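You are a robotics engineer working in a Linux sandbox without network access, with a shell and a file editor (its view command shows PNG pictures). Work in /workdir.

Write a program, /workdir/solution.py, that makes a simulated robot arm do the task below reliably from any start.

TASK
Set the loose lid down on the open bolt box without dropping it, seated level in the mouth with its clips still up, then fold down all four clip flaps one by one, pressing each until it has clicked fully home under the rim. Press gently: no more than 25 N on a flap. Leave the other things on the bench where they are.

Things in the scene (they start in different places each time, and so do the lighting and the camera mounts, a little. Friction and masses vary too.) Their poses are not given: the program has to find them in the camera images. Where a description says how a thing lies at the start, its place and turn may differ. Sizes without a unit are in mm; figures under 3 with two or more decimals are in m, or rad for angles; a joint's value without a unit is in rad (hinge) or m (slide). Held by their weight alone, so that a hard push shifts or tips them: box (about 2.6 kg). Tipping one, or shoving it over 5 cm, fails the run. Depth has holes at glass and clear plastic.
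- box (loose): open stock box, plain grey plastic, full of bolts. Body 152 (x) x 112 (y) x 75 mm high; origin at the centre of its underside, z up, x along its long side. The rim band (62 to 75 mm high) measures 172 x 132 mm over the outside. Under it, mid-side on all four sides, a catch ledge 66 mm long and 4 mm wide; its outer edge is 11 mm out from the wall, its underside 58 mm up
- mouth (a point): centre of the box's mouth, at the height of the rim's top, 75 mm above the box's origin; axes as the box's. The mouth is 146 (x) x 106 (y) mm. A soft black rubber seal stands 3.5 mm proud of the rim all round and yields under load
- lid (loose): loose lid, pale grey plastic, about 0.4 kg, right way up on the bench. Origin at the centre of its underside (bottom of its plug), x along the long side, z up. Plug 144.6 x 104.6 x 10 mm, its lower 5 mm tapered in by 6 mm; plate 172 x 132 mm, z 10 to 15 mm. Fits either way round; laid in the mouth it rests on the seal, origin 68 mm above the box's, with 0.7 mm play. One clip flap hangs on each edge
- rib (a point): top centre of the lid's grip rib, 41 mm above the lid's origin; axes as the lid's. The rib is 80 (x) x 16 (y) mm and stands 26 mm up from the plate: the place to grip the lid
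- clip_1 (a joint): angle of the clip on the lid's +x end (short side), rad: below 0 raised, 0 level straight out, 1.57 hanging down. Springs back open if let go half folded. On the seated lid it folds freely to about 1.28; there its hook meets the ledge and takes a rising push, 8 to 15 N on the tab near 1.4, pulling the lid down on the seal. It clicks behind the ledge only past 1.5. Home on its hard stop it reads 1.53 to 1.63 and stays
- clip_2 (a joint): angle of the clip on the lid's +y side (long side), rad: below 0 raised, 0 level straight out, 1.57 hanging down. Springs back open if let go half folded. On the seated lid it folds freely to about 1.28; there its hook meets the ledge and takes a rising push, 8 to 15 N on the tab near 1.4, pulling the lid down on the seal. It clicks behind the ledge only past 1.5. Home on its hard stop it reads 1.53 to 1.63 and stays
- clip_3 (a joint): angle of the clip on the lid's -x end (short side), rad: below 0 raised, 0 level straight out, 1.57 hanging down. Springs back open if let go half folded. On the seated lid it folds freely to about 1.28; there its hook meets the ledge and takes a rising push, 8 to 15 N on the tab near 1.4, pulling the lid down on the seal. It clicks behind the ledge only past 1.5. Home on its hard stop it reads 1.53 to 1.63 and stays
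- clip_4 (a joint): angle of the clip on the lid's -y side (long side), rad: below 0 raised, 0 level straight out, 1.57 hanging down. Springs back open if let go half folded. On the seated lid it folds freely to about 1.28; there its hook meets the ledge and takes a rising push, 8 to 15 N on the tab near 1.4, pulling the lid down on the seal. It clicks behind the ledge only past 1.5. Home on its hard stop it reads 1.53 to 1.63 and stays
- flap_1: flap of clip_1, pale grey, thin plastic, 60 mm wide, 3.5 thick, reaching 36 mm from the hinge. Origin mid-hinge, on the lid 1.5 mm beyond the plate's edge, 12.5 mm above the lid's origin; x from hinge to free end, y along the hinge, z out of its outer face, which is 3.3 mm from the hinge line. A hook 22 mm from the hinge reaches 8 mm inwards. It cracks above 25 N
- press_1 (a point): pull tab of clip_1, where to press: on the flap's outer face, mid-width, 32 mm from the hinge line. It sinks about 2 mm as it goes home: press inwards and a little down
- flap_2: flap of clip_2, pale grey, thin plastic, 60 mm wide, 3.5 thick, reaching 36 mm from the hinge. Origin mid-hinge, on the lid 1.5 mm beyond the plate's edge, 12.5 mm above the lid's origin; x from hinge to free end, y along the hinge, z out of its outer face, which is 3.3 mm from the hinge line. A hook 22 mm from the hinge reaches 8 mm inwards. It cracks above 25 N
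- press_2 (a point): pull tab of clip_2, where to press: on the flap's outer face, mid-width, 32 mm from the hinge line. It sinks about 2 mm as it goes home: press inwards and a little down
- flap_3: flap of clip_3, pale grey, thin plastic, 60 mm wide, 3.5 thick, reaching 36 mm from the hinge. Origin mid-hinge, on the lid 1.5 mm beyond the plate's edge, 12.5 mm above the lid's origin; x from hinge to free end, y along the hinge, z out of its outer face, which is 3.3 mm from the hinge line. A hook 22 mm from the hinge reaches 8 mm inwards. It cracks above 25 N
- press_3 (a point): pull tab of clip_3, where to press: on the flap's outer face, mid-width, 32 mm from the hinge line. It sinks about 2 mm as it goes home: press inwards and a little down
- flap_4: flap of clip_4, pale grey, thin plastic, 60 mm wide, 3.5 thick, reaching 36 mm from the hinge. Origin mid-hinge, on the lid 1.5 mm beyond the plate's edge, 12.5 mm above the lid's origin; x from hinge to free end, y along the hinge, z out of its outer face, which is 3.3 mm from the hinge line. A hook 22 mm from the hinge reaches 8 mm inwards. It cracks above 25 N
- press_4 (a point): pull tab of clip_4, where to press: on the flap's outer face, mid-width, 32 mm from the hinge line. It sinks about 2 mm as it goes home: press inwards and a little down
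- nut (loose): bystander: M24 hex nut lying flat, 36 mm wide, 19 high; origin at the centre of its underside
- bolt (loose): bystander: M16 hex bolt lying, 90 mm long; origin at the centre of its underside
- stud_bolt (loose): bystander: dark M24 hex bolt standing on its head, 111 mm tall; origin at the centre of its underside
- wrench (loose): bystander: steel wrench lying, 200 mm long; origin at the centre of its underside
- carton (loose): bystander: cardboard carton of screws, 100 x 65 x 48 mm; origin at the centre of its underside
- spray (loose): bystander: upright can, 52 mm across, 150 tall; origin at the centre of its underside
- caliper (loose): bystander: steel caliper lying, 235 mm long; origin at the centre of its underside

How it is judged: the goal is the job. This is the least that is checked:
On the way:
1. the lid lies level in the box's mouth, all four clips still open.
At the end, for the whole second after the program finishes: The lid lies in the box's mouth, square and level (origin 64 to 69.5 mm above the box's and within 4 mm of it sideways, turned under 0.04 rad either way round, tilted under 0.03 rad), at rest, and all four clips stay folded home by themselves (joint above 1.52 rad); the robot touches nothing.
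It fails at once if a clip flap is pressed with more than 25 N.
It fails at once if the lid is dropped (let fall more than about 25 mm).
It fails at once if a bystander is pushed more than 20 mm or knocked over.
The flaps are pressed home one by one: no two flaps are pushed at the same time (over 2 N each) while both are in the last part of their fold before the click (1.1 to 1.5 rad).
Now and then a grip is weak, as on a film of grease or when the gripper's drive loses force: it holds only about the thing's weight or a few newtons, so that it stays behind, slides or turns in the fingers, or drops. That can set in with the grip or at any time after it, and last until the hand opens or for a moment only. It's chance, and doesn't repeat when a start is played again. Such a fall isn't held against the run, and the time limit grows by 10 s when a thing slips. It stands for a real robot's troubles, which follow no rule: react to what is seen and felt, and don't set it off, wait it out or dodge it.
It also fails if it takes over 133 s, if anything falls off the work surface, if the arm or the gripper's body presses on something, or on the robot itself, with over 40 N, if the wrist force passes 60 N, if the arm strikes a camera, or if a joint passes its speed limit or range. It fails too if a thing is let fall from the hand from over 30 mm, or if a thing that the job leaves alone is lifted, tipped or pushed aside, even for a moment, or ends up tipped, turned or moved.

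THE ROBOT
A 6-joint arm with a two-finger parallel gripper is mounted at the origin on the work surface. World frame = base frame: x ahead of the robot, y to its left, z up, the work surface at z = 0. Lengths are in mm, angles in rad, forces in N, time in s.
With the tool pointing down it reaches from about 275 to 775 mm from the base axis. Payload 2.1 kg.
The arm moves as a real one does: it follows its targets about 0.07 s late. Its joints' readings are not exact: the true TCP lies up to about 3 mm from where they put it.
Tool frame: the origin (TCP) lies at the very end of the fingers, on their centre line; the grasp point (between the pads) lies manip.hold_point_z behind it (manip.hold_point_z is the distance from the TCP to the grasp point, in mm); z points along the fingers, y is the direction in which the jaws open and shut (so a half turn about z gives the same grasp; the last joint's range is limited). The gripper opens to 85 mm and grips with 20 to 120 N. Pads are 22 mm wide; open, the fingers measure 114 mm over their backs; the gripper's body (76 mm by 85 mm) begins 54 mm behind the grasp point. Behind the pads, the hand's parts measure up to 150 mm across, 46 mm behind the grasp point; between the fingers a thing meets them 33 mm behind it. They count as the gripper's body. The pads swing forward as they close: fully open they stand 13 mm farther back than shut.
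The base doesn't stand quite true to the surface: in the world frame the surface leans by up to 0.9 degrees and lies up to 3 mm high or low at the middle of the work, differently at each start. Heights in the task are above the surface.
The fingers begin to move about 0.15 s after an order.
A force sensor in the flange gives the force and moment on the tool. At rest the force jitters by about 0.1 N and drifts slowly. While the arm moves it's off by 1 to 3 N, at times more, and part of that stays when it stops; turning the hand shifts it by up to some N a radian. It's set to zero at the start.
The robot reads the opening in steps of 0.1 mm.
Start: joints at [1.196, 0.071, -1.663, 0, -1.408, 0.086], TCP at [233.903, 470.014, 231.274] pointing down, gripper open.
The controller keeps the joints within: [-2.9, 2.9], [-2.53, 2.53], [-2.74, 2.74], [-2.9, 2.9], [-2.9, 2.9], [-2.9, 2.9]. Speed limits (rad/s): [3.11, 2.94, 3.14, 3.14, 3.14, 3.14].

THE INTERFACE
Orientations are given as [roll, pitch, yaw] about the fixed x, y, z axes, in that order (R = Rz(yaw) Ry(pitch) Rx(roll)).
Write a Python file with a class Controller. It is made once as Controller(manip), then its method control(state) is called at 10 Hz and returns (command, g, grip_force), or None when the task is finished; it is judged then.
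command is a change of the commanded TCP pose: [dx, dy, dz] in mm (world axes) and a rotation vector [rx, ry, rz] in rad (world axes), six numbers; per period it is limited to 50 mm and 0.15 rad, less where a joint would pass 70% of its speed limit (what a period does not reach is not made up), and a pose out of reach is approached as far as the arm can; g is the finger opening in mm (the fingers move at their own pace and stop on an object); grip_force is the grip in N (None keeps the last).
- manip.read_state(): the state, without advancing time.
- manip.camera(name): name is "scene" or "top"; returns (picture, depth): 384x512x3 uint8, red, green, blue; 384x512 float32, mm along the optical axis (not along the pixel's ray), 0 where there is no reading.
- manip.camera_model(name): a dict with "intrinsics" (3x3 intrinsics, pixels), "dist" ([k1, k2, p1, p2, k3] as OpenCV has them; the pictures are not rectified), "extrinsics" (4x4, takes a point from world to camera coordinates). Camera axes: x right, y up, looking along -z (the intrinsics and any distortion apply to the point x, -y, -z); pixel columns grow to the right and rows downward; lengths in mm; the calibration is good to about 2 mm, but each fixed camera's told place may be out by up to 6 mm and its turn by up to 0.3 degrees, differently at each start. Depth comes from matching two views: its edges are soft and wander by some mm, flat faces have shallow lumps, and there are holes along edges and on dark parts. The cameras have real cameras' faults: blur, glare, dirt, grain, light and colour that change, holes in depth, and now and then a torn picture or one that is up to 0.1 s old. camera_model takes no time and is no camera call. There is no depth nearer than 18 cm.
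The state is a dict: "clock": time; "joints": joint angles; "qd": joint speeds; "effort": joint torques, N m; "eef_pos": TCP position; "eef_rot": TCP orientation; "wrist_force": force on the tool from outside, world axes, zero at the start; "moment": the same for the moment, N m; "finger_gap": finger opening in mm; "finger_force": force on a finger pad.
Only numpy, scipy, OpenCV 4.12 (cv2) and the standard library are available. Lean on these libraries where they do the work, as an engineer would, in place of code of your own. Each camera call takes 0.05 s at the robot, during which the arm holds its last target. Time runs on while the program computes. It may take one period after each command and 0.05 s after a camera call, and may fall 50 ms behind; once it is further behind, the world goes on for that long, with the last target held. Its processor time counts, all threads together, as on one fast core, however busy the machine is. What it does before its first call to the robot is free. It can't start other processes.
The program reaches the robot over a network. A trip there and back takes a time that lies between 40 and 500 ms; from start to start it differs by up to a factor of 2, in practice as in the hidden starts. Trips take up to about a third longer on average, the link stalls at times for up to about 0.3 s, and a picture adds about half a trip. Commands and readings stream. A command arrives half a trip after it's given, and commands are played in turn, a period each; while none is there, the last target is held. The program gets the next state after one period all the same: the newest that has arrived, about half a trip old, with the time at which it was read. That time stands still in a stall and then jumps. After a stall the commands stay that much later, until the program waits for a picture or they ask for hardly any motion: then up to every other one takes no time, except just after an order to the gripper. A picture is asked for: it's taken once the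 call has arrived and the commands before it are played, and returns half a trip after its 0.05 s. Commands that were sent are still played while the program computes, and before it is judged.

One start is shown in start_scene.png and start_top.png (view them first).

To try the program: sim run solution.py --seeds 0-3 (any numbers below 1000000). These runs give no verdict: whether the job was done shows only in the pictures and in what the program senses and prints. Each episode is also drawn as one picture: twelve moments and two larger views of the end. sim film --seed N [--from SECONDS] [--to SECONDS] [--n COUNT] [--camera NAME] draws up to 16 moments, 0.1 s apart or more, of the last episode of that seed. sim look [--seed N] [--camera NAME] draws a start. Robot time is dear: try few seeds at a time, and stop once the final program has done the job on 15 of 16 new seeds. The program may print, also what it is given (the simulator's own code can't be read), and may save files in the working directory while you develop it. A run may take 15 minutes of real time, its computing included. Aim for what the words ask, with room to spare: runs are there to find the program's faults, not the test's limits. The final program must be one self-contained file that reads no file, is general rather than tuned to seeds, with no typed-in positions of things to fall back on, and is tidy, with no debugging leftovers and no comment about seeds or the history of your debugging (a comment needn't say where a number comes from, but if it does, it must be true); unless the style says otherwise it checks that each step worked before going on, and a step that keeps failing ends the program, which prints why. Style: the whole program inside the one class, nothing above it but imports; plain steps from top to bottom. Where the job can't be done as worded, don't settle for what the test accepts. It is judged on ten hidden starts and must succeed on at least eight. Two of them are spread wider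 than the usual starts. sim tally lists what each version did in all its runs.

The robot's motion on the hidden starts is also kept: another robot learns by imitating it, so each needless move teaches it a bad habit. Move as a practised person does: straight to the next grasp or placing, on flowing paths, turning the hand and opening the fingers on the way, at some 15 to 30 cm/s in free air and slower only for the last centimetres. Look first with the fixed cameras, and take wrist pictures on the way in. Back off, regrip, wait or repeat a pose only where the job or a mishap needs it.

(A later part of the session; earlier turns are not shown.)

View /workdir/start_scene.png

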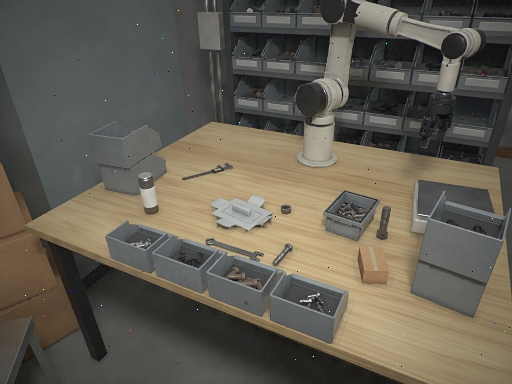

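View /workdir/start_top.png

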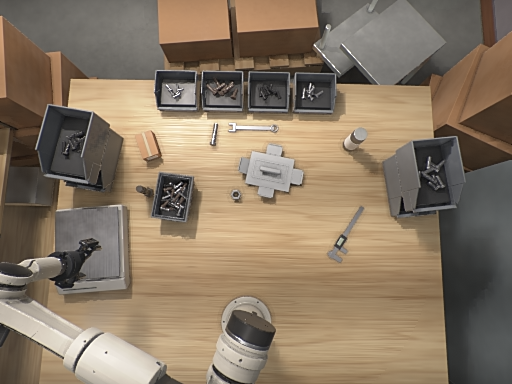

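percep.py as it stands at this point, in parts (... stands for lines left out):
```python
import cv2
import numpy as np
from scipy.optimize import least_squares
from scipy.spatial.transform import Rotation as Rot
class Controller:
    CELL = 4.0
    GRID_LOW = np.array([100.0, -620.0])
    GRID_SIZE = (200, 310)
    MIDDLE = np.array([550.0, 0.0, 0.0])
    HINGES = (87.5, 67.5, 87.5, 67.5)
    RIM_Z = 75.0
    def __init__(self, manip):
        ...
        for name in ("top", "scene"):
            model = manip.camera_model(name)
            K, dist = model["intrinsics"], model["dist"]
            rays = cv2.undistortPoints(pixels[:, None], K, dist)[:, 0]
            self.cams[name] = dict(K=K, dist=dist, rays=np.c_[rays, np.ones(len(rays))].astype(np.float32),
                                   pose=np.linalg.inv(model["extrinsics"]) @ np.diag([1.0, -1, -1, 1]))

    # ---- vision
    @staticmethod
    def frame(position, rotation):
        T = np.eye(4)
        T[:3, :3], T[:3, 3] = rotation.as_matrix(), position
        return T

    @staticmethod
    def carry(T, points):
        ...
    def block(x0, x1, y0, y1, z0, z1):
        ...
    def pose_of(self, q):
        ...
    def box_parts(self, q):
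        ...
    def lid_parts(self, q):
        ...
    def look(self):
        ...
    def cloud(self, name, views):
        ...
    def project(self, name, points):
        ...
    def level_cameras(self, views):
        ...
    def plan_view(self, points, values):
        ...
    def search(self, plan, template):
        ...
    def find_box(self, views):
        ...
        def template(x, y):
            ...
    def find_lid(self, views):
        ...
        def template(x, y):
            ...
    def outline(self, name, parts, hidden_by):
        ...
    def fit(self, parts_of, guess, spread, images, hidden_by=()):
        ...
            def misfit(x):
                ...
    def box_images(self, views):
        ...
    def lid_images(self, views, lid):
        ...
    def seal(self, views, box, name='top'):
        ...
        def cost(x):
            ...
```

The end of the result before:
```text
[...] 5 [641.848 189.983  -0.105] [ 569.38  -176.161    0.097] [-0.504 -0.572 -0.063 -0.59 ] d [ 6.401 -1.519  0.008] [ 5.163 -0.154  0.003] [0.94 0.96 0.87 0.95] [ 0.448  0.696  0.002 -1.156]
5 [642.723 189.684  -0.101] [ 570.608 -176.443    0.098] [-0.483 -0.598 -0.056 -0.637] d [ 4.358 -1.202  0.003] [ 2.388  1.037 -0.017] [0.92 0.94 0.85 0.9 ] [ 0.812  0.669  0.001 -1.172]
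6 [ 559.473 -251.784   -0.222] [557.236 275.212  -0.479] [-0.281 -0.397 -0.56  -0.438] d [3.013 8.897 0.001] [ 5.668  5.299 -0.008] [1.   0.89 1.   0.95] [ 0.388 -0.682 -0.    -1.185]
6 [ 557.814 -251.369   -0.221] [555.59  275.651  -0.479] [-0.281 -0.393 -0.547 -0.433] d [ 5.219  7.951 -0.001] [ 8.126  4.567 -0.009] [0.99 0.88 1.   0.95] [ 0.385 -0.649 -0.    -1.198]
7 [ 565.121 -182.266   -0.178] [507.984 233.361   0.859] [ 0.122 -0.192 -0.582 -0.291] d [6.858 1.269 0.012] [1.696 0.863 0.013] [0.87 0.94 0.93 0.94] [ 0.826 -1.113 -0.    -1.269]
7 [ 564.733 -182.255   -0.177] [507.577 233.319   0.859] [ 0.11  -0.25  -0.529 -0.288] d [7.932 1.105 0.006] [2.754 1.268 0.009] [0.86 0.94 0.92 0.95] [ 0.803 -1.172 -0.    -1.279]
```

```bash
cd /workdir; python3 - <<'E'
s=open('percep.py').read()
s=s[:s.index('    def seal(')]
s=s.replace("    # ---- vision\n","""        self.steps = self.job()
        self.opening, self.grip = 85.0, 60.0

    def control(self, state):
        self.state = state
        return next(self.steps, None)

    def tool(self, p):
        return self.frame(p[:3], Rot.from_rotvec([p[3], p[4], 0]) * Rot.from_euler("xz", [np.pi, p[5]]))

    def step(self, p):
        old, new = self.sent, self.bench @ self.tool(p)
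        self.sent, self.at = new, np.array(p, float)
        turn = Rot.from_matrix(new[:3, :3] @ old[:3, :3].T).as_rotvec()
        yield np.r_[new[:3, 3] - old[:3, 3], turn], self.opening, self.grip

    def hold(self, n):
        for _ in range(n):
            yield from self.step(self.at)

    def path(self, legs, smooth=4):
        poses, times = [self.at], [0.0]
        for pose, speed in legs:
            d = np.subtract(pose, poses[-1])
            times.append(times[-1] + max(np.linalg.norm(d[:3]) / speed, np.linalg.norm(d[3:]) / 1.25, 1e-3))
            poses.append(np.array(pose, float))
        ticks = np.arange(2 - smooth, np.ceil(times[-1] * 10) + smooth) / 10
        return np.stack([np.convolve(np.interp(ticks, times, c), np.ones(smooth) / smooth, "valid") for c in np.transpose(poses)], 1)

    def move(self, legs, smooth=4):
        for p in self.path(legs, smooth):
            yield from self.step(p)

    def tcp(self):
        return self.carry(np.linalg.inv(self.bench), self.state["eef_pos"])

    def job(self):
        views = self.look()
        self.level_cameras(views)
        self.sent = self.frame(self.state["eef_pos"], Rot.from_euler("xyz", self.state["eef_rot"]))
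        self.at = np.r_[self.tcp(), -Rot.from_matrix(self.bench[:3, :3]).as_rotvec()[:2], self.state["eef_rot"][2]]
        _, b = self.find_box(views); _, l = self.find_lid(views)
        B, L = {}, {}
        for n in views:
            B[n] = self.fit(self.box_parts, b, [10,10,0,0,0,.1], {n: self.box_images(views)[n]})[0]
            L[n] = self.fit(self.lid_parts, l, [10,10,0,0,0,.1,.1,.1,.1,.1], {n: self.lid_images(views, l)[n]})[0]
        box, lid = (B['top'] + B['scene']) / 2, (L['top'] + L['scene']) / 2
        for n, cam in self.cams.items():
            cam["pose"] = self.pose_of(box) @ np.linalg.inv(self.pose_of(B[n])) @ cam["pose"]
        print('box', box, 'lid', lid)
        near = lambda a, to: a + np.pi * np.round((to - a) / np.pi)
        yaw = near(lid[5], self.at[5] - 0.5)
        self.opening = 48
        yield from self.move([([*lid[:2], 140, 0, 0, yaw], 280), ([*lid[:2], 55, 0, 0, yaw], 200), ([*lid[:2], 23, 0, 0, yaw], 80)])
        self.opening = 0; self.tag = 'close'
        yield from self.hold(12)
        yaw2 = near(box[5], yaw); self.tag = 'carry'
        yield from self.move([([*lid[:2], 133, 0, 0, yaw], 180), ([*box[:2], 133, 0, 0, yaw2], 250), ([*box[:2], 119, 0, 0, yaw2], 100)])
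        yield from self.hold(1)
        views = self.look()
        guess = np.r_[box[:2], 96, 0, 0, yaw2, lid[6:]]
        hand = self.carry(self.tool(self.at), np.array([self.block(-14, 14, -25, 25, -50, 0), self.block(-25, 25, -70, 70, -110, -45), self.block(-48, 48, -48, 48, -400, -75)]))
        held, ok = self.fit(self.lid_parts, guess, [8,8,4,.01,.02,.02,.1,.1,.1,.1], self.lid_images(views, guess), hand)
        print('held', held, ok, held - guess)
        p = self.at.copy(); p[:2] += box[:2] - held[:2]; p[5] += yaw2 - held[5]; p[2] = 23 + 80
        self.tag = 'seat'
        yield from self.hold(1)
        f0 = self.state["wrist_force"].copy()
        yield from self.move([(p, 40)], 2)
        while self.at[2] > 23 + 60:
            f = self.state["wrist_force"] - f0
            if f[2] > 7: break
            yield from self.step(self.at + [*np.clip(0.03 * f[:2], -.4, .4), -0.4, 0, 0, 0])
        yield from self.hold(5)
        print('seat', self.at, self.tcp(), self.state["wrist_force"] - f0)
        centre = self.at[:2].copy(); yaw2 = self.at[5]
        self.opening = 34; self.tag = 'open'
        yield from self.hold(6)
        yield from self.move([(self.at + [0, 0, 34, 0, 0, 0], 150)])
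        self.opening = 0
        for k in range(4):
            a = yaw2 + k * np.pi / 2
            out = np.array([np.cos(a), np.sin(a), 0]); t = 0.2
            y = yaw2 + (k % 2) * (np.pi / 2 if yaw2 < 0 else -np.pi / 2)
            def P(r, z):
                return np.r_[np.r_[centre, 80.5 + z] + out * (self.HINGES[k] + r), -t * out[1], t * out[0], y]
            E = lambda r, z: P(r + 11 * np.cos(t), z - 11 * np.sin(t))
            self.tag = 'fold%d' % k
            yield from self.move([(P(6, 42), 200), (P(20, 31), 80), (P(29, 22), 80), (P(34, 11), 80), (E(25, -15), 80), (E(20, -26), 50)], 3)
            yield from self.hold(4)
            f0 = self.state["wrist_force"].copy(); self.tag = 'press%d' % k; peak = 0
            r, z = 20, -26
            while r > -3:
                f = (self.state["wrist_force"] - f0) @ out; peak = max(peak, f)
                if f > 16 or (peak > 5 and f < 0.4 * peak): break
                r -= 0.3; z -= 0.13
                yield from self.step(E(r, z))
            self.rec.append(('geom', k, out, E(0, 0), f0))
            yield from self.hold(5)
            self.tag = 'back%d' % k
            yield from self.move([(E(r + 8, z + 4), 50), (P(22, 42), 200)], 3)
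        yield from self.move([(self.at + [0, 0, 60, 0, 0, 0], 150)])
        yield from self.hold(2)
        self.look()

""")
open('explore.py','w').write(s)
E
cat > wrap.txt <<'E'


import pickle as _pk, time as _t
np.set_printoptions(precision=3, suppress=True, linewidth=200)
_Base = Controller
class _M:
    def __init__(s, m, rec): s.m, s.rec = m, rec; s.hold_point_z = m.hold_point_z
    def camera(s, n):
        r = s.m.camera(n); s.rec.append(('cam', n, r)); return r
    def camera_model(s, n):
        r = s.m.camera_model(n); s.rec.append(('model', n, r)); return r
    def read_state(s): return s.m.read_state()
class Controller(_Base):
    tag = ''
    def __init__(s, m):
        s.rec = []
        _Base.__init__(s, _M(m, s.rec))
        s.name = 'logs/%08x.pkl' % (int(abs(s.rec[0][2]['extrinsics'][0, 3]) * 1e5))
        print('log', s.name)
    def control(s, st):
        try:
            r = _Base.control(s, st)
        except Exception:
            import traceback; print(traceback.format_exc()); r = None
        g, names = s.steps, []
        while g is not None and hasattr(g, 'gi_code'):
            names.append(g.gi_code.co_name); g = g.gi_yieldfrom
        s.rec.append(('st', s.tag + '/'.join(names[1:-1]), st, getattr(s, 'at', np.zeros(6)).copy(), s.opening))
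        if r is None: s.rec.append(('bench', s.bench))
        if r is None or len(s.rec) % 10 == 0:
            with open(s.name, 'ab' if getattr(s, 'n', 0) else 'wb') as f: _pk.dump(s.rec[getattr(s, 'n', 0):], f)
            s.n = len(s.rec)
        return r
E
mkdir -p logs; cat explore.py wrap.txt > dev.py; sim run dev.py --seeds 0
```

```text
seed 0: ran (57.97 s, 0.2 s of it while the program computed)
  peaks (forces smoothed over 0.04 s; joint_speed as a share of its limit): {'wrist_N': 13.21, 'joint_speed': 0.55}
  printed:
    log logs/003309e4.pkl
    box [487.501 261.686   0.      0.      0.     -0.394] lid [512.364 -50.488   0.      0.      0.      0.69   -0.488   0.035   0.011  -0.092]
    held [488.823 262.75   98.166  -0.021   0.003  -0.398  -0.59   -0.031   0.008   0.012] 0.9128440366972477 [ 1.322  1.064  2.166 -0.021  0.003 -0.004 -0.103 -0.066 -0.002  0.104]
    seat [486.679 260.678  88.2     0.      0.     -0.389] [486.718 260.974  89.258] [-2.242 -1.964 16.784]
seed 0 drawn, picture: /workdir/pics/film_9_0.png
1 run
```

View /workdir/pics/film_9_0.png

```bash
cd /workdir; cat > lg.py <<'E'
import pickle,numpy as np,glob,os,sys
np.set_printoptions(precision=2,suppress=True,linewidth=200)
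def read(fn=None):
    fn=fn or max(glob.glob('logs/*'),key=os.path.getmtime);r=[]
    with open(fn,'rb') as f:
        while True:
            try:r+=pickle.load(f)
            except EOFError:return r
E
cat > t4.py <<'E'
from lg import *
r=read();Bi=np.linalg.inv([x for x in r if x[0]=='bench'][0][1])
G={x[1]:x for x in r if x[0]=='geom'}
for x in r:
    if x[0]!='st':continue
    tag,st=x[1:3];p=Bi[:3,:3]@st['eef_pos']+Bi[:3,3]
    if tag[:4] in('pres','back','fold'):
        k=int(tag.split('/')[0].rstrip('movehld')[-1]) 
        if k>1: continue
        _,_,o,E,f0=G[k];f=st['wrist_force']-f0
        print(tag,'%.2f'%st['clock'],np.array([(x[3]-E)[:3]@o,(x[3]-E)[2],(p-E[:3])@o,p[2]-E[2]]),np.array([f@o,f[2],f@[-o[1],o[0],0]]))
    elif tag[:4] in('clos','seat','open','carr'): print(tag,'%.2f'%st['clock'],x[3][:3],p,st['wrist_force'],st['moment'].round(3)*100,'%.1f %.1f'%(st['finger_gap'],st['finger_force']))
E
python3 t4.py
```

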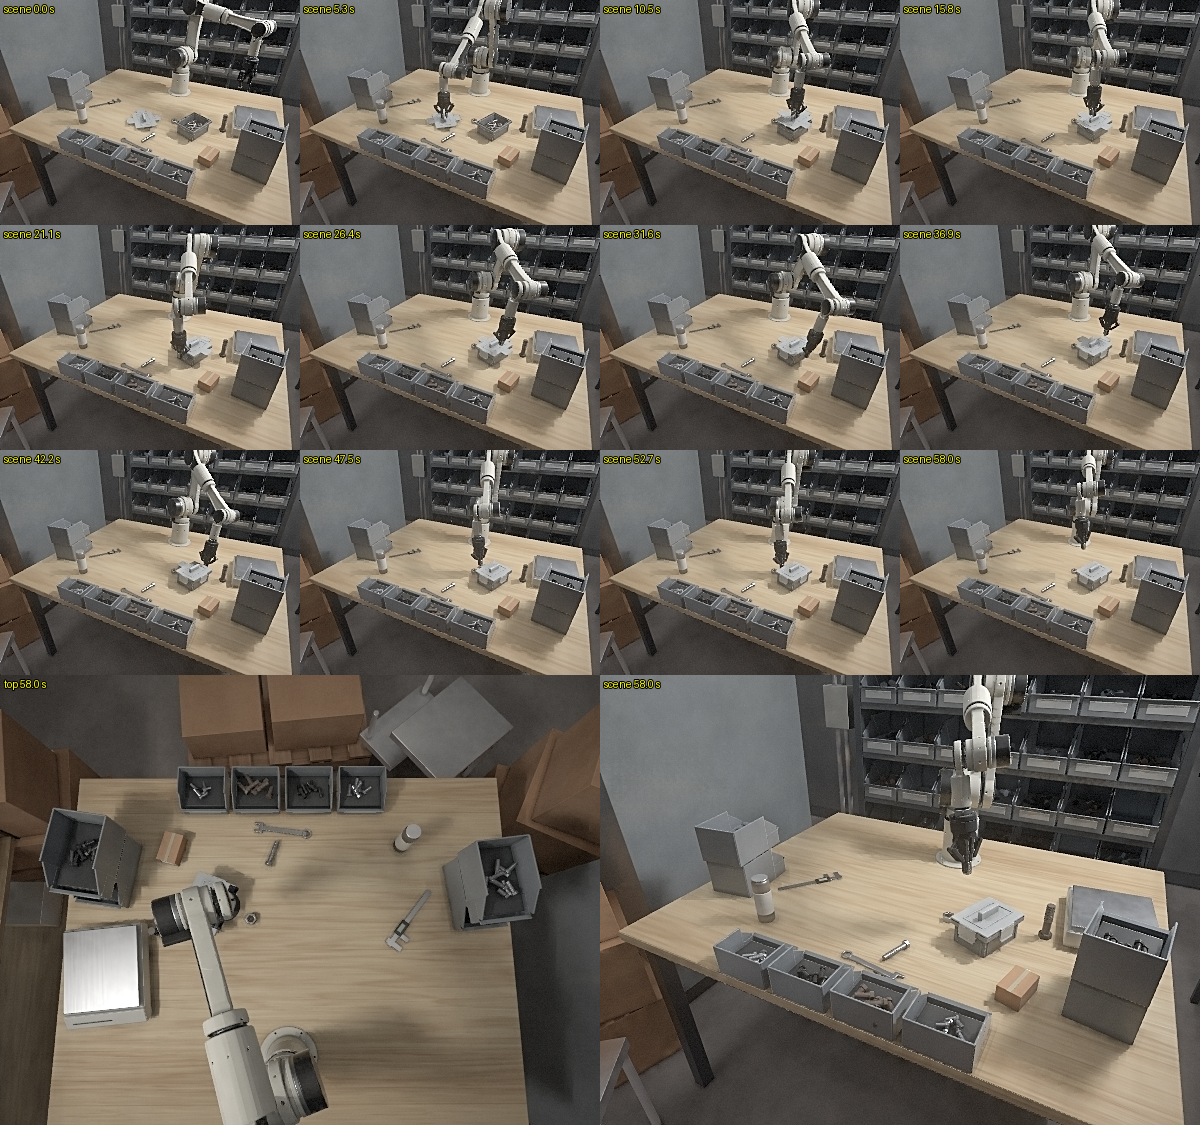

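```text
closehold 4.32 [512.36 -50.49  23.  ] [512.41 -51.36  44.25] [ 3.7  -1.25 -0.13] [ -4.8 -11.9  -2.6] 48.0 0.0
closehold 4.44 [512.36 -50.49  23.  ] [512.4  -50.89  33.96] [ 3.86 -1.57 -0.08] [ -5.6 -13.   -2.9] 48.0 0.0
closehold 4.55 [512.36 -50.49  23.  ] [512.47 -50.67  28.08] [ 4.14 -0.83 -0.2 ] [ -5.4 -13.1  -2.3] 48.0 0.0
closehold 4.62 [512.36 -50.49  23.  ] [512.44 -50.6   25.36] [ 3.69 -1.76 -0.02] [ -5.3 -11.6  -2.5] 48.0 0.0
closehold 4.73 [512.36 -50.49  23.  ] [512.43 -50.54  23.41] [ 3.72 -1.61  0.23] [ -5.  -11.7  -2.7] 48.0 0.0
closehold 4.83 [512.36 -50.49  23.  ] [512.47 -50.52  23.19] [ 3.39 -1.37  0.07] [ -5.7 -12.5  -2.5] 48.0 0.0
closehold 4.94 [512.36 -50.49  23.  ] [512.51 -50.51  23.21] [ 3.65 -1.42  0.19] [ -5.1 -11.9  -2.8] 34.7 0.0
closehold 5.00 [512.36 -50.49  23.  ] [512.5  -50.51  23.19] [ 3.44 -1.34  0.2 ] [ -5.1 -11.6  -2.6] 26.0 0.0
closehold 5.15 [512.36 -50.49  23.  ] [512.69 -50.48  23.44] [ 1.5  -2.93  9.01] [-34.3  20.8   6.4] 14.6 60.9
closehold 5.24 [512.36 -50.49  23.  ] [512.7  -50.48  23.44] [ 1.5  -2.93  9.17] [-32.8  20.7   6. ] 14.6 60.9
closehold 5.33 [512.36 -50.49  23.  ] [512.69 -50.48  23.43] [ 1.56 -3.03  9.33] [-32.9  20.4   7. ] 14.6 60.9
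closehold 5.44 [512.36 -50.49  23.  ] [512.69 -50.46  23.42] [ 1.33 -2.8   9.36] [-32.8  20.9   6.6] 14.6 60.9
carrymove 5.53 [512.36 -50.49  27.5 ] [512.7  -50.48  23.44] [ 1.62 -3.    8.91] [-32.1  19.8   6.7] 14.6 60.9
carrymove 5.64 [512.36 -50.49  36.5 ] [512.72 -50.48  23.45] [ 1.66 -2.89  9.13] [-32.5  21.2   7.2] 14.6 60.9
carrymove 5.74 [512.36 -50.49  50.  ] [512.7  -50.47  23.44] [ 1.81 -2.85  9.2 ] [-32.3  20.4   7.1] 14.6 60.9
carrymove 5.81 [512.36 -50.49  68.  ] [512.7  -50.47  23.44] [ 1.71 -2.58  9.07] [-32.4  19.9   6.7] 14.6 60.9
carrymove 5.94 [512.36 -50.49  86.  ] [512.69 -50.47  23.45] [ 4.14 -2.94  1.86] [-32.5 -22.5   4. ] 14.6 60.0
carrymove 6.05 [512.36 -50.49 104.  ] [510.99 -50.29  25.89] [ 3.42 -1.39 -4.92] [ -5.7 -11.3  -3.2] 14.6 59.0
carrymove 6.14 [511.92 -44.95 118.  ] [510.56 -50.16  33.68] [ 3.02 -1.18 -4.84] [ -6.2 -13.3  -2.5] 14.6 59.0
carrymove 6.25 [510.99 -33.18 127.5 ] [511.65 -49.96  49.34] [ 2.84 -1.75 -4.48] [ -5.5 -15.3  -2.9] 14.6 59.0
carrymove 6.34 [509.55 -15.18 132.5 ] [512.16 -49.77  65.99] [ 3.03 -1.77 -3.83] [ -5.6 -13.3  -3. ] 14.6 59.0
carrymove 6.42 [507.62   9.05 133.  ] [512.53 -49.7   80.09] [ 2.29 -1.01 -4.83] [ -5.7 -12.2  -2.6] 14.6 59.0
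carrymove 6.50 [505.64  33.97 133.  ] [512.61 -49.65  95.32] [ 2.31 -1.73 -4.61] [ -5.7 -12.6  -2.1] 14.6 59.0
carrymove 6.65 [503.65  58.89 133.  ] [512.41 -45.09 118.48] [ 4.72 -3.19 -3.62] [-19.5 -13.2  -3.4] 14.6 59.1
carrymove 6.75 [501.67  83.81 133.  ] [511.47 -33.78 128.06] [ 4.2  -3.45 -3.02] [-19.  -12.6  -3.3] 14.6 59.1
carrymove 6.83 [499.68 108.73 133.  ] [510.9  -19.3  133.15] [ 5.23 -4.17 -2.56] [-21.2 -16.4  -2.8] 14.6 59.1
carrymove 6.92 [497.7  133.65 133.  ] [509.61   1.63 134.97] [ 3.79 -2.69 -2.28] [-13.7 -18.7  -3.9] 14.6 59.1
carrymove 7.03 [495.71 158.57 133.  ] [507.16  27.02 134.64] [ 5.68 -4.16 -3.68] [-12.6 -18.3  -5.5] 14.6 59.1
carrymove 7.10 [493.73 183.49 133.  ] [505.56  46.05 134.5 ] [ 6.68 -3.25 -2.65] [-12.6 -22.8  -5.9] 14.6 59.1
carrymove 7.25 [491.74 208.41 133.  ] [501.94  83.45 134.46] [ 5.91 -4.37 -5.15] [-19.4 -21.3  -7.3] 14.6 59.1
carrymove 7.34 [489.94 231.08 132.09] [500.2  106.36 134.64] [ 8.82 -6.37 -3.56] [-19.9 -23.6  -8. ] 14.6 59.1
carrymove 7.44 [488.63 247.51 128.69] [498.18 131.33 134.63] [ 6.33 -4.67 -4.55] [-23.5 -24.6  -8.9] 14.6 59.1
carrymove 7.54 [487.82 257.71 125.19] [496.13 156.27 134.58] [ 7.85 -6.18 -4.51] [-25.5 -25.   -9.7] 14.6 59.1
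carrymove 7.64 [487.5  261.69 121.69] [494.1  181.23 134.59] [ 7.22 -8.59 -4.43] [-29.  -26.5 -10.4] 14.6 59.1
carrymove 7.74 [487.5  261.69 119.09] [492.1  206.09 134.56] [ 7.18 -7.81 -3.55] [-26.9 -26.1 -11.3] 14.6 59.1
carrymove 7.85 [487.5  261.69 119.  ] [490.03 230.87 133.55] [ 8.75 -8.29 -3.01] [-21.7 -28.3 -12.4] 14.6 59.1
carryhold 7.95 [487.5  261.69 119.  ] [488.2  247.76 130.25] [ 7.22 -8.7  -3.28] [-24.6 -25.1 -12.4] 14.6 59.1
seathold 8.03 [487.5  261.69 119.  ] [487.23 256.77 126.92] [ 7.59 -9.99 -4.33] [-26.1 -26.4 -13.2] 14.6 59.1
seatmove 9.17 [487.34 261.55 117.01] [487.6  261.53 119.03] [  7.59 -10.62  -3.66] [-37.1 -26.5 -12.7] 14.6 59.1
seatmove 9.28 [487.01 261.29 113.03] [487.6  261.53 119.03] [  7.6  -10.43  -3.53] [-37.3 -26.3 -12.4] 14.6 59.1
seatmove 9.38 [486.68 261.02 109.06] [487.6  261.54 119.04] [  7.77 -10.4   -3.8 ] [-36.9 -26.6 -12.7] 14.6 59.1
seatmove 9.45 [486.35 260.76 105.08] [487.62 261.53 119.03] [  7.63 -10.6   -3.8 ] [-37.1 -26.2 -12.7] 14.6 59.1
seatmove 9.59 [486.18 260.62 103.04] [487.7  261.59 118.16] [  8.11 -10.66  -3.23] [-35.6 -28.6 -12.2] 14.6 59.1
seatmove 9.68 [486.18 260.62 103.  ] [487.45 261.39 116.13] [  7.98 -10.93  -3.19] [-37.9 -26.  -12.5] 14.6 59.1
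seat 9.78 [486.18 260.62 102.6 ] [487.14 261.14 112.55] [  7.72 -10.56  -3.7 ] [-37.6 -27.1 -12.1] 14.6 59.1
seat 9.88 [486.18 260.62 102.2 ] [486.59 260.71 107.89] [  7.53 -10.86  -3.98] [-37.3 -26.3 -12.4] 14.6 59.1
seat 9.98 [486.17 260.62 101.8 ] [486.16 260.4  104.42] [  7.14 -10.41  -4.28] [-38.2 -25.4 -12.3] 14.6 59.1
seat 10.07 [486.17 260.63 101.4 ] [486.16 260.38 102.97] [  7.52 -10.21  -3.95] [-36.4 -27.  -12.6] 14.6 59.1
seat 10.12 [486.17 260.65 101.  ] [486.13 260.36 102.76] [  7.7  -10.18  -4.06] [-36.5 -25.7 -12.5] 14.6 59.1
seat 10.23 [486.17 260.66 100.6 ] [486.31 260.47 102.77] [  7.58 -10.34  -3.7 ] [-36.1 -27.  -12.5] 14.6 59.1
seat 10.39 [486.18 260.67 100.2 ] [486.41 260.54 102.4 ] [  7.79 -10.31  -4.06] [-36.8 -27.3 -11.4] 14.6 59.1
seat 10.47 [486.19 260.68  99.8 ] [486.35 260.49 102.  ] [  8.07 -10.11  -3.64] [-36.1 -26.9 -12.5] 14.6 59.1
seat 10.57 [486.19 260.69  99.4 ] [486.33 260.45 101.47] [  7.55 -10.46  -3.61] [-36.2 -27.  -12.6] 14.6 59.1
seat 10.68 [486.2  260.69  99.  ] [486.31 260.48 101.05] [  7.82 -10.43  -3.44] [-36.5 -27.  -12.5] 14.6 59.1
seat 10.79 [486.19 260.69  98.6 ] [486.27 260.55 100.58] [  7.43 -10.66  -3.65] [-35.7 -27.3 -12.6] 14.6 59.1
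seat 10.89 [486.2  260.69  98.2 ] [486.24 260.6  100.17] [  7.8  -10.53  -3.31] [-36.1 -26.7 -12.6] 14.6 59.1
seat 10.99 [486.2  260.71  97.8 ] [486.26 260.64  99.77] [  7.64 -10.19  -3.88] [-36.  -26.8 -12.1] 14.6 59.1
seat 11.07 [486.21 260.72  97.4 ] [486.24 260.64  99.46] [  7.9  -10.26  -3.91] [-36.6 -27.  -12.2] 14.6 59.1
seat 11.19 [486.2  260.73  97.  ] [486.25 260.64  98.96] [  7.47 -10.31  -3.9 ] [-36.6 -26.3 -12.7] 14.6 59.1
seat 11.29 [486.2  260.73  96.6 ] [486.24 260.65  98.56] [  7.37 -10.61  -4.08] [-37.1 -26.3 -12.9] 14.6 59.1
seat 11.38 [486.19 260.73  96.2 ] [486.24 260.65  98.19] [  7.31 -10.61  -3.97] [-36.4 -25.1 -11.7] 14.6 59.1
seat 11.45 [486.19 260.73  95.8 ] [486.25 260.67  97.92] [  7.43 -10.47  -4.15] [-36.6 -26.1 -12. ] 14.6 59.1
seat 11.59 [486.18 260.74  95.4 ] [486.27 260.68  97.37] [  7.57 -10.26  -3.64] [-36.1 -26.6 -11.9] 14.6 59.1
seat 11.67 [486.18 260.74  95.  ] [486.25 260.68  97.05] [  7.48 -10.69  -3.71] [-37.  -26.3 -12.3] 14.6 59.1
seat 11.74 [486.19 260.74  94.6 ] [486.25 260.69  96.77] [  7.82 -10.7   -3.9 ] [-36.1 -26.8 -12.6] 14.6 59.1
seat 11.88 [486.19 260.74  94.2 ] [486.24 260.67  96.19] [  7.67 -10.61  -4.05] [-37.1 -27.5 -13. ] 14.6 59.1
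seat 11.95 [486.21 260.74  93.8 ] [486.25 260.68  95.94] [  8.23 -10.57  -4.2 ] [-36.3 -27.3 -12.8] 14.6 59.1
seat 12.07 [486.23 260.74  93.4 ] [486.24 260.7   95.46] [  8.22 -10.78  -4.01] [-37.6 -27.5 -12.5] 14.6 59.1
seat 12.18 [486.24 260.73  93.  ] [486.21 260.73  95.02] [  7.96 -10.66  -4.05] [-36.7 -27.3 -12.4] 14.6 59.1
seat 12.28 [486.25 260.74  92.6 ] [486.23 260.73  94.61] [  7.82 -10.39  -4.02] [-36.  -27.3 -12.4] 14.6 59.1
seat 12.38 [486.25 260.76  92.2 ] [486.24 260.73  94.21] [  7.63 -10.02  -3.79] [-36.3 -26.5 -12.2] 14.6 59.1
seat 12.45 [486.25 260.77  91.8 ] [486.24 260.75  93.94] [  7.48 -10.37  -3.67] [-35.9 -27.1 -11.7] 14.6 59.1
seat 12.58 [486.26 260.78  91.4 ] [486.24 260.75  93.37] [  8.   -10.23  -3.82] [-36.2 -27.9 -12.7] 14.6 59.1
seat 12.69 [486.26 260.79  91.  ] [486.25 260.78  92.95] [  7.74 -10.42  -3.88] [-36.5 -27.3 -12. ] 14.6 59.1
seat 12.75 [486.27 260.79  90.6 ] [486.25 260.77  92.72] [  7.66 -10.42  -3.41] [-36.2 -28.  -11.9] 14.6 59.1
seat 12.88 [486.3  260.79  90.2 ] [486.38 260.83  92.32] [  8.71 -10.66  -2.06] [-45.9 -31.2  -8.3] 14.6 59.3
seat 12.97 [486.35 260.77  89.8 ] [486.48 260.86  92.09] [  9.44 -11.19  -0.91] [-53.2 -34.8  -6. ] 14.6 59.4
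seat 13.08 [486.42 260.77  89.4 ] [486.55 260.93  91.7 ] [  9.81 -10.75  -3.65] [-50.2 -72.2 -12. ] 14.6 59.0
seat 13.17 [486.53 260.75  89.  ] [486.54 260.87  91.1 ] [ 11.08 -11.4   -2.97] [-60.4 -92.    0.7] 14.6 59.1
seat 13.28 [486.61 260.71  88.6 ] [486.52 260.87  90.73] [ 10.36 -11.75  -0.65] [-65.2 -79.8   0.9] 14.6 59.5
seat 13.38 [486.68 260.68  88.2 ] [486.52 260.87  90.53] [  9.89 -11.78   1.07] [-69.9 -67.8   0.6] 14.6 59.7
seathold 13.48 [486.68 260.68  88.2 ] [486.55 260.87  90.23] [  8.51 -11.87   3.9 ] [-74.8 -51.4   0.3] 14.6 60.0
seathold 13.57 [486.68 260.68  88.2 ] [486.6  260.88  90.  ] [  7.61 -12.18   6.2 ] [-77.4 -36.5  -1. ] 14.6 60.3
seathold 13.65 [486.68 260.68  88.2 ] [486.62 260.91  89.75] [  7.14 -12.3    8.35] [-78.2 -23.6  -1.7] 14.6 60.7
seathold 13.78 [486.68 260.68  88.2 ] [486.68 260.94  89.45] [  6.2  -12.38  11.34] [-79.4  -3.3  -4.5] 14.6 61.1
seathold 13.89 [486.68 260.68  88.2 ] [486.71 260.97  89.25] [  5.64 -12.37  12.76] [-78.7   8.8  -5.8] 14.6 61.3
openhold 13.97 [486.68 260.68  88.2 ] [486.72 260.97  89.26] [  5.34 -12.59  13.12] [-79.8   9.6  -6.3] 14.6 61.3
openhold 14.09 [486.68 260.68  88.2 ] [486.72 260.97  89.26] [  5.45 -12.55  12.93] [-79.2  10.2  -6.2] 14.6 61.3
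openhold 14.19 [486.68 260.68  88.2 ] [486.71 260.97  89.25] [  5.44 -12.61  13.14] [-80.2  10.   -6.2] 14.6 61.3
openhold 14.22 [486.68 260.68  88.2 ] [486.7  260.97  89.25] [  5.47 -12.27  13.08] [-79.9   9.8  -6.2] 14.6 61.3
openhold 14.38 [486.68 260.68  88.2 ] [486.72 260.96  89.25] [  5.35 -12.42  13.24] [-78.8  10.1  -6.1] 14.6 61.3
openhold 14.47 [486.68 260.68  88.2 ] [486.71 260.96  89.23] [  5.79 -12.47  12.29] [-76.7   3.2  -7.1] 15.2 38.0
openmove 14.58 [486.68 260.68  91.95] [486.48 260.85  88.24] [  7.79 -10.38  -0.28] [-36.8 -26.3 -12.6] 30.5 0.0
openmove 14.69 [486.68 260.68  99.45] [486.3  260.73  87.83] [  7.67 -10.5   -0.03] [-36.6 -26.1 -12.2] 34.0 0.0
openmove 14.78 [486.68 260.68 107.95] [486.3  260.72  87.83] [  7.85 -10.54  -0.08] [-36.4 -26.2 -12.3] 34.0 0.0
openmove 14.85 [486.68 260.68 116.45] [486.3  260.73  87.82] [  7.73 -10.7    0.09] [-36.2 -26.5 -12.6] 34.0 0.0
openmove 14.93 [486.68 260.68 121.2 ] [486.31 260.73  87.82] [  7.81 -10.51  -0.11] [-35.7 -26.7 -12.7] 34.0 0.0
openmove 15.09 [486.68 260.68 122.2 ] [485.38 260.06  90.93] [  7.03 -10.    -0.59] [-36.2 -25.5 -11.8] 34.0 0.0
fold0move 15.18 [-91.61  43.91 -98.8   19.37] [0.01 1.14 1.21]
fold0move 15.25 [-78.28  43.95 -98.5   26.21] [0.28 0.79 1.31]
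fold0move 15.38 [-58.28  44.01 -98.25  37.45] [0.83 1.48 0.29]
fold0move 15.49 [-38.28  44.08 -98.08  43.56] [-0.1   1.66  0.55]
fold0move 15.59 [-19.77  43.6  -97.78  44.66] [-0.52  0.91  0.23]
fold0move 15.64 [ -5.82  41.45 -95.59  45.34] [0.51 0.87 0.68]
fold0move 15.78 [  3.53  37.61 -80.3   45.99] [-0.72  0.51  1.49]
fold0move 15.89 [  9.59  32.41 -57.43  45.85] [ 0.75 -0.15  1.23]
fold0move 15.96 [ 15.04  26.69 -43.34  45.07] [ 0.21 -0.53  1.43]
fold0move 16.08 [ 19.52  20.22 -19.29  43.15] [ 1.74 -0.19  0.89]
fold0move 16.18 [22.28 12.97 -4.91 40.01] [0.72 0.09 0.29]
fold0move 16.27 [23.72  5.22  3.21 36.64] [ 0.37 -0.66  0.3 ]
fold0move 16.36 [24.23 -2.77  8.52 33.18] [ 0.52 -0.65  0.32]
fold0move 16.47 [ 24.33 -10.22  13.33  28.4 ] [-0.65 -0.16  0.57]
fold0move 16.58 [ 23.58 -16.52  18.65  21.55] [-0.14 -0.08  0.36]
fold0move 16.69 [ 22.   -21.6   22.18  13.31] [-0.33  0.13  1.2 ]
fold0move 16.78 [ 20.65 -24.56  23.61   6.24] [-0.48 -0.13  0.53]
fold0move 16.85 [ 20.   -26.    24.26   1.19] [-0.03  0.6   0.75]
fold0hold 16.96 [ 20.   -26.    24.39  -7.31] [-0.49  0.06  0.18]
fold0hold 17.07 [ 20.   -26.    24.08 -15.34] [0.33 0.78 0.89]
fold0hold 17.19 [ 20.   -26.    22.52 -21.42] [0.17 0.06 0.63]
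fold0hold 17.27 [ 20.   -26.    21.18 -24.  ] [0.28 0.11 0.54]
press0 17.36 [ 19.7  -26.13  20.37 -25.38] [0. 0. 0.]
press0 17.44 [ 19.4  -26.26  20.1  -25.78] [ 0.27 -0.03 -0.03]
press0 17.58 [ 19.1  -26.39  20.12 -25.79] [ 0.27  0.06 -0.11]
press0 17.68 [ 18.8  -26.52  20.09 -25.85] [-0.1   0.07 -0.04]
press0 17.78 [ 18.5  -26.65  20.03 -25.94] [0.16 0.06 0.05]
press0 17.88 [ 18.2  -26.78  19.91 -26.12] [0.06 0.09 0.38]
press0 17.98 [ 17.9  -26.91  19.39 -26.65] [-0.17  0.28  0.73]
press0 18.09 [ 17.6  -27.04  18.94 -27.07] [0.21 0.48 0.82]
press0 18.19 [ 17.3  -27.17  18.75 -27.05] [ 1.08 -0.61  0.58]
press0 18.27 [ 17.   -27.3   18.61 -26.96] [ 1.11 -0.9   0.9 ]
press0 18.38 [ 16.7  -27.43  18.33 -26.93] [ 1.18 -0.55  0.85]
press0 18.44 [ 16.4  -27.56  18.13 -26.94] [ 1.32 -0.8   0.78]
press0 18.55 [ 16.1  -27.69  17.81 -27.02] [ 1.37 -0.53  0.84]
press0 18.69 [ 15.8  -27.82  17.35 -27.2 ] [ 1.18 -0.9   0.63]
press0 18.78 [ 15.5  -27.95  17.06 -27.3 ] [ 1.19 -0.73  0.92]
press0 18.88 [ 15.2  -28.08  16.76 -27.41] [ 1.54 -0.81  0.83]
press0 18.96 [ 14.9  -28.21  16.54 -27.5 ] [ 1.47 -0.88  0.64]
press0 19.08 [ 14.6  -28.34  16.14 -27.66] [ 1.36 -1.07  0.59]
press0 19.18 [ 14.3  -28.47  15.88 -27.79] [ 1.38 -0.98  0.93]
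press0 19.27 [ 14.   -28.6   15.56 -27.92] [ 1.29 -1.05  0.79]
press0 19.39 [ 13.7  -28.73  15.23 -28.06] [ 1.32 -1.14  0.89]
press0 19.48 [ 13.4  -28.86  14.97 -28.19] [ 1.35 -1.44  0.72]
press0 19.56 [ 13.1  -28.99  14.73 -28.28] [ 1.69 -0.97  0.92]
press0 19.66 [ 12.8  -29.12  14.43 -28.41] [ 1.18 -0.97  1.29]
press0 19.77 [ 12.5  -29.25  14.08 -28.55] [ 1.35 -0.99  0.95]
press0 19.88 [ 12.2  -29.38  13.76 -28.69] [ 1.28 -1.05  0.97]
press0 19.97 [ 11.9  -29.51  13.49 -28.81] [ 1.7  -0.86  0.83]
press0 20.08 [ 11.6  -29.64  13.14 -28.97] [ 1.21 -1.17  1.08]
press0 20.18 [ 11.3  -29.77  12.87 -29.08] [ 1.71 -0.74  1.13]
press0 20.27 [ 11.   -29.9   12.57 -29.22] [ 1.49 -1.16  0.82]
press0 20.39 [ 10.7  -30.03  12.23 -29.36] [ 1.53 -0.91  0.91]
press0 20.47 [ 10.4  -30.16  12.   -29.46] [ 1.53 -1.19  0.74]
press0 20.55 [ 10.1  -30.29  11.74 -29.57] [ 1.59 -1.39  0.87]
press0 20.65 [  9.8  -30.42  11.45 -29.69] [ 1.76 -1.31  1.1 ]
press0 20.74 [  9.5  -30.55  11.24 -29.82] [ 2.14 -1.65  0.9 ]
press0 20.88 [  9.2  -30.68  11.   -29.98] [ 3.55 -1.68  0.97]
press0 20.98 [  8.9  -30.81  10.84 -30.08] [ 4.6  -2.38  1.13]
press0 21.06 [  8.6  -30.94  10.67 -30.2 ] [ 5.45 -2.59  1.06]
press0 21.17 [  8.3  -31.07  10.45 -30.36] [ 6.22 -2.92  1.31]
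press0 21.29 [  8.   -31.2   10.19 -30.55] [ 6.83 -3.65  1.63]
press0 21.38 [  7.7  -31.33  10.   -30.69] [ 6.85 -3.48  1.4 ]
press0 21.48 [  7.4  -31.46   9.75 -30.88] [ 7.02 -4.3   1.7 ]
press0 21.58 [  7.1  -31.59   9.44 -31.07] [ 6.93 -5.26  1.92]
press0 21.69 [  6.8  -31.72   9.01 -31.21] [ 6.59 -4.6   1.88]
press0 21.78 [  6.5  -31.85   8.86 -31.32] [ 7.67 -4.62  1.95]
press0 21.88 [  6.2  -31.98   8.71 -31.4 ] [ 7.6  -3.99  1.53]
press0 21.96 [  5.9  -32.11   8.42 -31.46] [ 7.44 -3.72  1.84]
press0 22.09 [  5.6  -32.24   8.09 -31.55] [ 7.59 -3.07  1.23]
press0 22.15 [  5.3  -32.37   7.96 -31.58] [ 7.42 -3.2   1.22]
press0 22.15 [  5.   -32.5    7.96 -31.58] [ 7.42 -3.2   1.22]
press0 22.39 [  4.7  -32.63   7.35 -31.76] [ 7.81 -2.35  1.03]
press0 22.46 [  4.4  -32.76   7.21 -31.8 ] [ 7.9  -2.12  1.37]
press0 22.58 [  4.1  -32.89   7.01 -31.85] [ 8.   -2.07  1.13]
press0 22.67 [  3.8  -33.02   6.79 -32.01] [ 7.78 -2.25  0.9 ]
press0 22.77 [  3.5  -33.15   6.45 -32.18] [ 8.   -2.76  1.08]
press0 22.86 [  3.2  -33.28   6.17 -32.3 ] [ 8.01 -2.76  1.68]
press0 22.97 [  2.9  -33.41   5.8  -32.5 ] [ 7.43 -3.23  0.92]
press0 23.09 [  2.6  -33.54   5.33 -32.76] [ 7.42 -3.88  1.13]
press0 23.17 [  2.3  -33.67   4.97 -32.95] [ 6.71 -4.37  1.31]
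press0 23.27 [  2.   -33.8    4.39 -33.2 ] [ 5.49 -4.68  1.29]
press0 23.34 [  1.7  -33.93   3.89 -33.37] [ 4.13 -3.84  1.18]
press0hold 23.49 [  1.7  -33.93   2.88 -33.43] [ 1.   -1.22  0.85]
press0hold 23.59 [  1.7  -33.93   2.37 -33.38] [ 0.51 -0.37  1.05]
press0hold 23.68 [  1.7  -33.93   2.   -33.42] [-0.36 -0.25  0.61]
press0hold 23.78 [  1.7  -33.93   1.84 -33.63] [ 0.27 -0.31  0.88]
press0hold 23.86 [  1.7  -33.93   1.72 -33.75] [ 0.09 -0.64  0.69]
back0move 23.92 [  3.19 -33.18   1.6  -33.84] [ 0.14 -0.65  0.57]
back0move 24.06 [  5.89 -30.44   1.52 -33.89] [ 0.02 -0.85  0.71]
back0move 24.06 [  8.72 -21.04   1.52 -33.89] [ 0.02 -0.85  0.71]
back0move 24.06 [ 10.2   -5.71   1.52 -33.89] [ 0.02 -0.85  0.71]
back0move 24.38 [ 10.61  14.28   1.56 -33.89] [ 0.06 -0.87  0.57]
back0move 24.49 [ 10.95  30.92   1.58 -33.89] [ 0.25 -0.73  0.86]
back0move 24.52 [ 11.15  40.88   1.64 -33.84] [-0.19 -0.75  0.31]
back0move 24.68 [ 11.22  44.19   4.85 -30.48] [-1.03 -1.1   1.32]
fold1move 24.77 [-76.36  44.19 -78.43 -24.56] [ -6.75  -1.64 -11.45]
fold1move 24.87 [-72.52  44.19 -78.82 -12.93] [ -6.31  -2.14 -11.61]
fold1move 24.98 [-66.77  44.19 -78.52   8.14] [ -6.95  -1.4  -11.73]
fold1move 25.07 [-61.01  44.19 -77.88  26.1 ] [ -5.94  -0.92 -12.59]
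fold1move 25.18 [-55.26  44.19 -77.64  39.92] [ -7.11  -0.15 -11.73]
fold1move 25.29 [-49.5   44.19 -78.05  44.38] [ -6.7   -0.47 -12.25]
fold1move 25.39 [-43.74  44.19 -77.49  44.11] [ -6.64  -0.91 -12.17]
fold1move 25.48 [-37.99  44.19 -74.54  43.52] [ -5.43  -0.92 -12.27]
fold1move 25.59 [-32.23  44.19 -68.6   43.59] [ -4.94  -1.19 -12.63]
fold1move 25.68 [-26.47  44.19 -62.77  43.92] [-4.31 -0.23 -8.84]
fold1move 25.77 [-20.72  44.19 -57.27  44.07] [-2.25  0.26 -9.28]
fold1move 25.78 [-14.96  44.19 -56.79  44.06] [-1.91 -0.47 -9.61]
fold1move 25.95 [ -9.16  43.8  -47.2   44.04] [-1.09  0.52 -9.07]
fold1move 26.04 [ -3.19  41.77 -41.92  44.04] [-2.53 -0.29 -7.69]
fold1move 26.19 [  2.97  38.1  -33.17  44.01] [-1.15 -1.5  -5.08]
fold1move 26.26 [  9.04  32.91 -29.09  43.99] [-0.26 -0.46 -5.35]
fold1move 26.39 [ 14.59  27.27 -21.27  44.6 ] [-1.27  0.09 -5.67]
fold1move 26.48 [ 19.14  20.85 -16.07  44.82] [ 0.55  0.54 -3.05]
fold1move 26.57 [ 22.06  13.67 -11.08  44.18] [-0.43 -0.65 -1.9 ]
fold1move 26.68 [23.59  5.94 -4.81 42.83] [ 0.76 -0.34  0.13]
fold1move 26.75 [24.18 -2.02 -0.03 40.69] [-1.08 -0.86 -0.5 ]
fold1move 26.85 [24.36 -9.58  5.78 36.16] [-0.88 -0.73  1.33]
fold1move 26.92 [ 23.69 -15.99   9.51  32.21] [ 0.27 -0.91 -0.11]
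fold1move 26.92 [ 22.16 -21.26   9.51  32.21] [ 0.27 -0.91 -0.11]
fold1move 27.18 [ 20.75 -24.35  20.92  15.15] [-0.32 -0.1  -0.07]
fold1move 27.29 [ 20.03 -25.94  23.07   6.72] [ 0.22 -1.97 -0.6 ]
fold1move 27.38 [ 20.   -26.    24.13   2.88] [-0.12 -0.27 -0.34]
fold1hold 27.48 [ 20.   -26.    24.81  -4.69] [-0.23  0.88 -0.1 ]
fold1hold 27.56 [ 20.   -26.    24.4  -10.69] [-0.32 -0.2  -0.45]
fold1hold 27.65 [ 20.   -26.    23.59 -16.95] [-0.43  0.29 -0.28]
fold1hold 27.77 [ 20.   -26.    21.86 -22.76] [-0.1   0.2  -0.08]
press1 27.88 [ 19.7  -26.13  20.58 -25.35] [0. 0. 0.]
press1 27.98 [ 19.4  -26.26  20.08 -26.14] [-0.1  -0.    0.65]
press1 28.09 [ 19.1  -26.39  20.1  -26.14] [ 0.43 -0.32  0.48]
press1 28.16 [ 18.8  -26.52  20.09 -26.13] [ 0.49 -0.24  0.56]
press1 28.29 [ 18.5  -26.65  20.03 -26.14] [ 0.79 -0.14  0.68]
press1 28.33 [ 18.2  -26.78  20.05 -26.11] [ 0.75 -0.31  0.59]
press1 28.42 [ 17.9  -26.91  19.89 -26.26] [0.46 0.33 0.99]
press1 28.42 [ 17.6  -27.04  19.89 -26.26] [0.46 0.33 0.99]
press1 28.67 [ 17.3  -27.17  19.04 -26.59] [ 1.2  -0.93 -0.19]
press1 28.77 [ 17.   -27.3   18.82 -26.56] [ 1.03 -0.75 -0.03]
press1 28.85 [ 16.7  -27.43  18.81 -26.52] [ 1.07 -0.75 -0.16]
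press1 28.92 [ 16.4  -27.56  18.72 -26.56] [ 0.96 -0.74 -0.06]
press1 29.08 [ 16.1  -27.69  18.21 -26.82] [ 1.33 -0.74 -0.09]
press1 29.18 [ 15.8  -27.82  17.92 -26.91] [ 1.1  -0.95  0.03]
press1 29.27 [ 15.5  -27.95  17.65 -27.01] [ 1.18 -0.84 -0.29]
press1 29.34 [ 15.2  -28.08  17.43 -27.11] [ 1.46 -0.71 -0.2 ]
press1 29.47 [ 14.9  -28.21  17.05 -27.27] [ 1.48 -0.74 -0.23]
press1 29.57 [ 14.6  -28.34  16.74 -27.4 ] [ 1.18 -1.1  -0.2 ]
press1 29.69 [ 14.3  -28.47  16.36 -27.57] [ 1.27 -1.37 -0.4 ]
press1 29.77 [ 14.   -28.6   16.11 -27.68] [ 1.67 -1.05 -0.05]
press1 29.88 [ 13.7  -28.73  15.78 -27.83] [ 1.5  -1.24 -0.3 ]
press1 29.99 [ 13.4  -28.86  15.46 -27.96] [ 1.78 -1.29 -0.13]
press1 30.09 [ 13.1  -28.99  15.15 -28.07] [ 1.42 -1.17 -0.45]
press1 30.15 [ 12.8  -29.12  14.98 -28.16] [ 1.25 -0.97 -0.22]
press1 30.15 [ 12.5  -29.25  14.98 -28.16] [ 1.25 -0.97 -0.22]
press1 30.38 [ 12.2  -29.38  14.29 -28.46] [ 1.75 -1.61 -0.48]
press1 30.48 [ 11.9  -29.51  14.03 -28.57] [ 1.51 -1.43 -0.37]
press1 30.56 [ 11.6  -29.64  13.77 -28.69] [ 1.31 -1.15 -0.31]
press1 30.68 [ 11.3  -29.77  13.39 -28.84] [ 1.42 -0.94 -0.35]
press1 30.79 [ 11.   -29.9   13.05 -29.  ] [ 1.79 -1.   -0.28]
press1 30.89 [ 10.7  -30.03  12.76 -29.14] [ 1.44 -0.89 -0.24]
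press1 30.98 [ 10.4  -30.16  12.48 -29.25] [ 1.39 -0.93 -0.45]
press1 31.09 [ 10.1  -30.29  12.15 -29.39] [ 1.41 -1.36 -0.54]
press1 31.18 [  9.8  -30.42  11.89 -29.49] [ 1.5  -1.07 -0.38]
press1 31.29 [  9.5  -30.55  11.56 -29.65] [ 1.71 -1.53 -0.37]
press1 31.39 [  9.2  -30.68  11.26 -29.78] [ 1.49 -1.21 -0.34]
press1 31.47 [  8.9  -30.81  11.02 -29.88] [ 1.61 -1.14 -0.1 ]
press1 31.54 [  8.6  -30.94  10.82 -29.97] [ 1.59 -1.05 -0.43]
press1 31.68 [  8.3  -31.07  10.54 -30.12] [ 2.65 -1.19 -0.24]
press1 31.76 [  8.   -31.2   10.44 -30.19] [ 3.4  -1.24 -0.09]
press1 31.82 [  7.7  -31.33  10.34 -30.25] [ 4.   -1.18 -0.58]
press1 31.82 [  7.4  -31.46  10.34 -30.25] [ 4.   -1.18 -0.58]
press1 32.08 [  7.1  -31.59   9.71 -30.66] [ 6.07 -2.74 -0.79]
press1 32.18 [  6.8  -31.72   9.43 -30.87] [ 6.05 -2.88 -1.03]
press1 32.27 [  6.5  -31.85   9.2  -31.01] [ 6.04 -3.73 -0.84]
press1 32.38 [  6.2  -31.98   8.84 -31.24] [ 6.01 -3.87 -0.99]
press1 32.48 [  5.9  -32.11   8.65 -31.35] [ 7.01 -3.52 -0.88]
press1 32.58 [  5.6  -32.24   8.53 -31.45] [ 7.64 -3.74 -0.91]
press1 32.69 [  5.3  -32.37   8.4  -31.52] [ 8.23 -3.53 -0.52]
press1 32.78 [  5.   -32.5    8.13 -31.58] [ 7.42 -2.4  -0.83]
press1 32.89 [  4.7  -32.63   7.78 -31.65] [ 7.71 -2.19 -0.44]
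press1 32.98 [  4.4  -32.76   7.6  -31.72] [ 7.93 -1.9  -0.3 ]
press1 33.06 [  4.1  -32.89   7.39 -31.77] [ 7.89 -1.69 -0.17]
press1 33.18 [  3.8  -33.02   7.05 -31.88] [ 8.44 -1.21 -0.37]
press1 33.27 [  3.5  -33.15   6.78 -32.  ] [ 8.36 -1.74 -0.82]
press1 33.34 [  3.2  -33.28   6.57 -32.09] [ 8.12 -1.71 -0.72]
press1 33.44 [  2.9  -33.41   6.23 -32.28] [ 8.12 -1.94 -0.66]
press1 33.56 [  2.6  -33.54   5.83 -32.48] [ 7.82 -2.55 -0.87]
press1 33.69 [  2.3  -33.67   5.35 -32.75] [ 7.86 -3.66 -0.56]
press1 33.77 [  2.   -33.8    5.   -32.92] [ 7.17 -3.98 -1.23]
press1 33.87 [  1.7  -33.93   4.48 -33.15] [ 6.16 -4.14 -1.  ]
press1hold 33.99 [  1.7  -33.93   3.62 -33.44] [ 3.23 -3.36 -0.87]
press1hold 34.09 [  1.7  -33.93   3.03 -33.5 ] [ 1.58 -1.76 -0.14]
press1hold 34.13 [  1.7  -33.93   2.82 -33.47] [ 0.81 -1.41  0.09]
press1hold 34.24 [  1.7  -33.93   2.32 -33.41] [ 0.07 -0.56 -0.47]
press1hold 34.32 [  1.7  -33.93   2.01 -33.45] [-0.01 -1.08 -0.46]
back1move 34.39 [  3.19 -33.18   1.82 -33.53] [-0.07 -0.62 -0.35]
back1move 34.59 [  5.89 -30.44   1.51 -33.84] [-0.08 -0.54 -0.36]
back1move 34.67 [  8.72 -21.04   1.53 -33.86] [ 0.15 -0.37 -0.42]
back1move 34.77 [ 10.2   -5.71   1.56 -33.87] [ 0.21 -0.52 -0.41]
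back1move 34.89 [ 10.61  14.28   1.65 -33.82] [ 0.2  -0.63 -0.05]
back1move 34.98 [ 10.95  30.92   2.84 -32.51] [-0.61 -1.35 -0.39]
back1move 35.07 [ 11.15  40.88   5.08 -30.04] [-0.24 -2.05 -0.64]
back1move 35.16 [ 11.22  44.19   7.41 -23.64] [-0.41 -1.85 -1.38]
```

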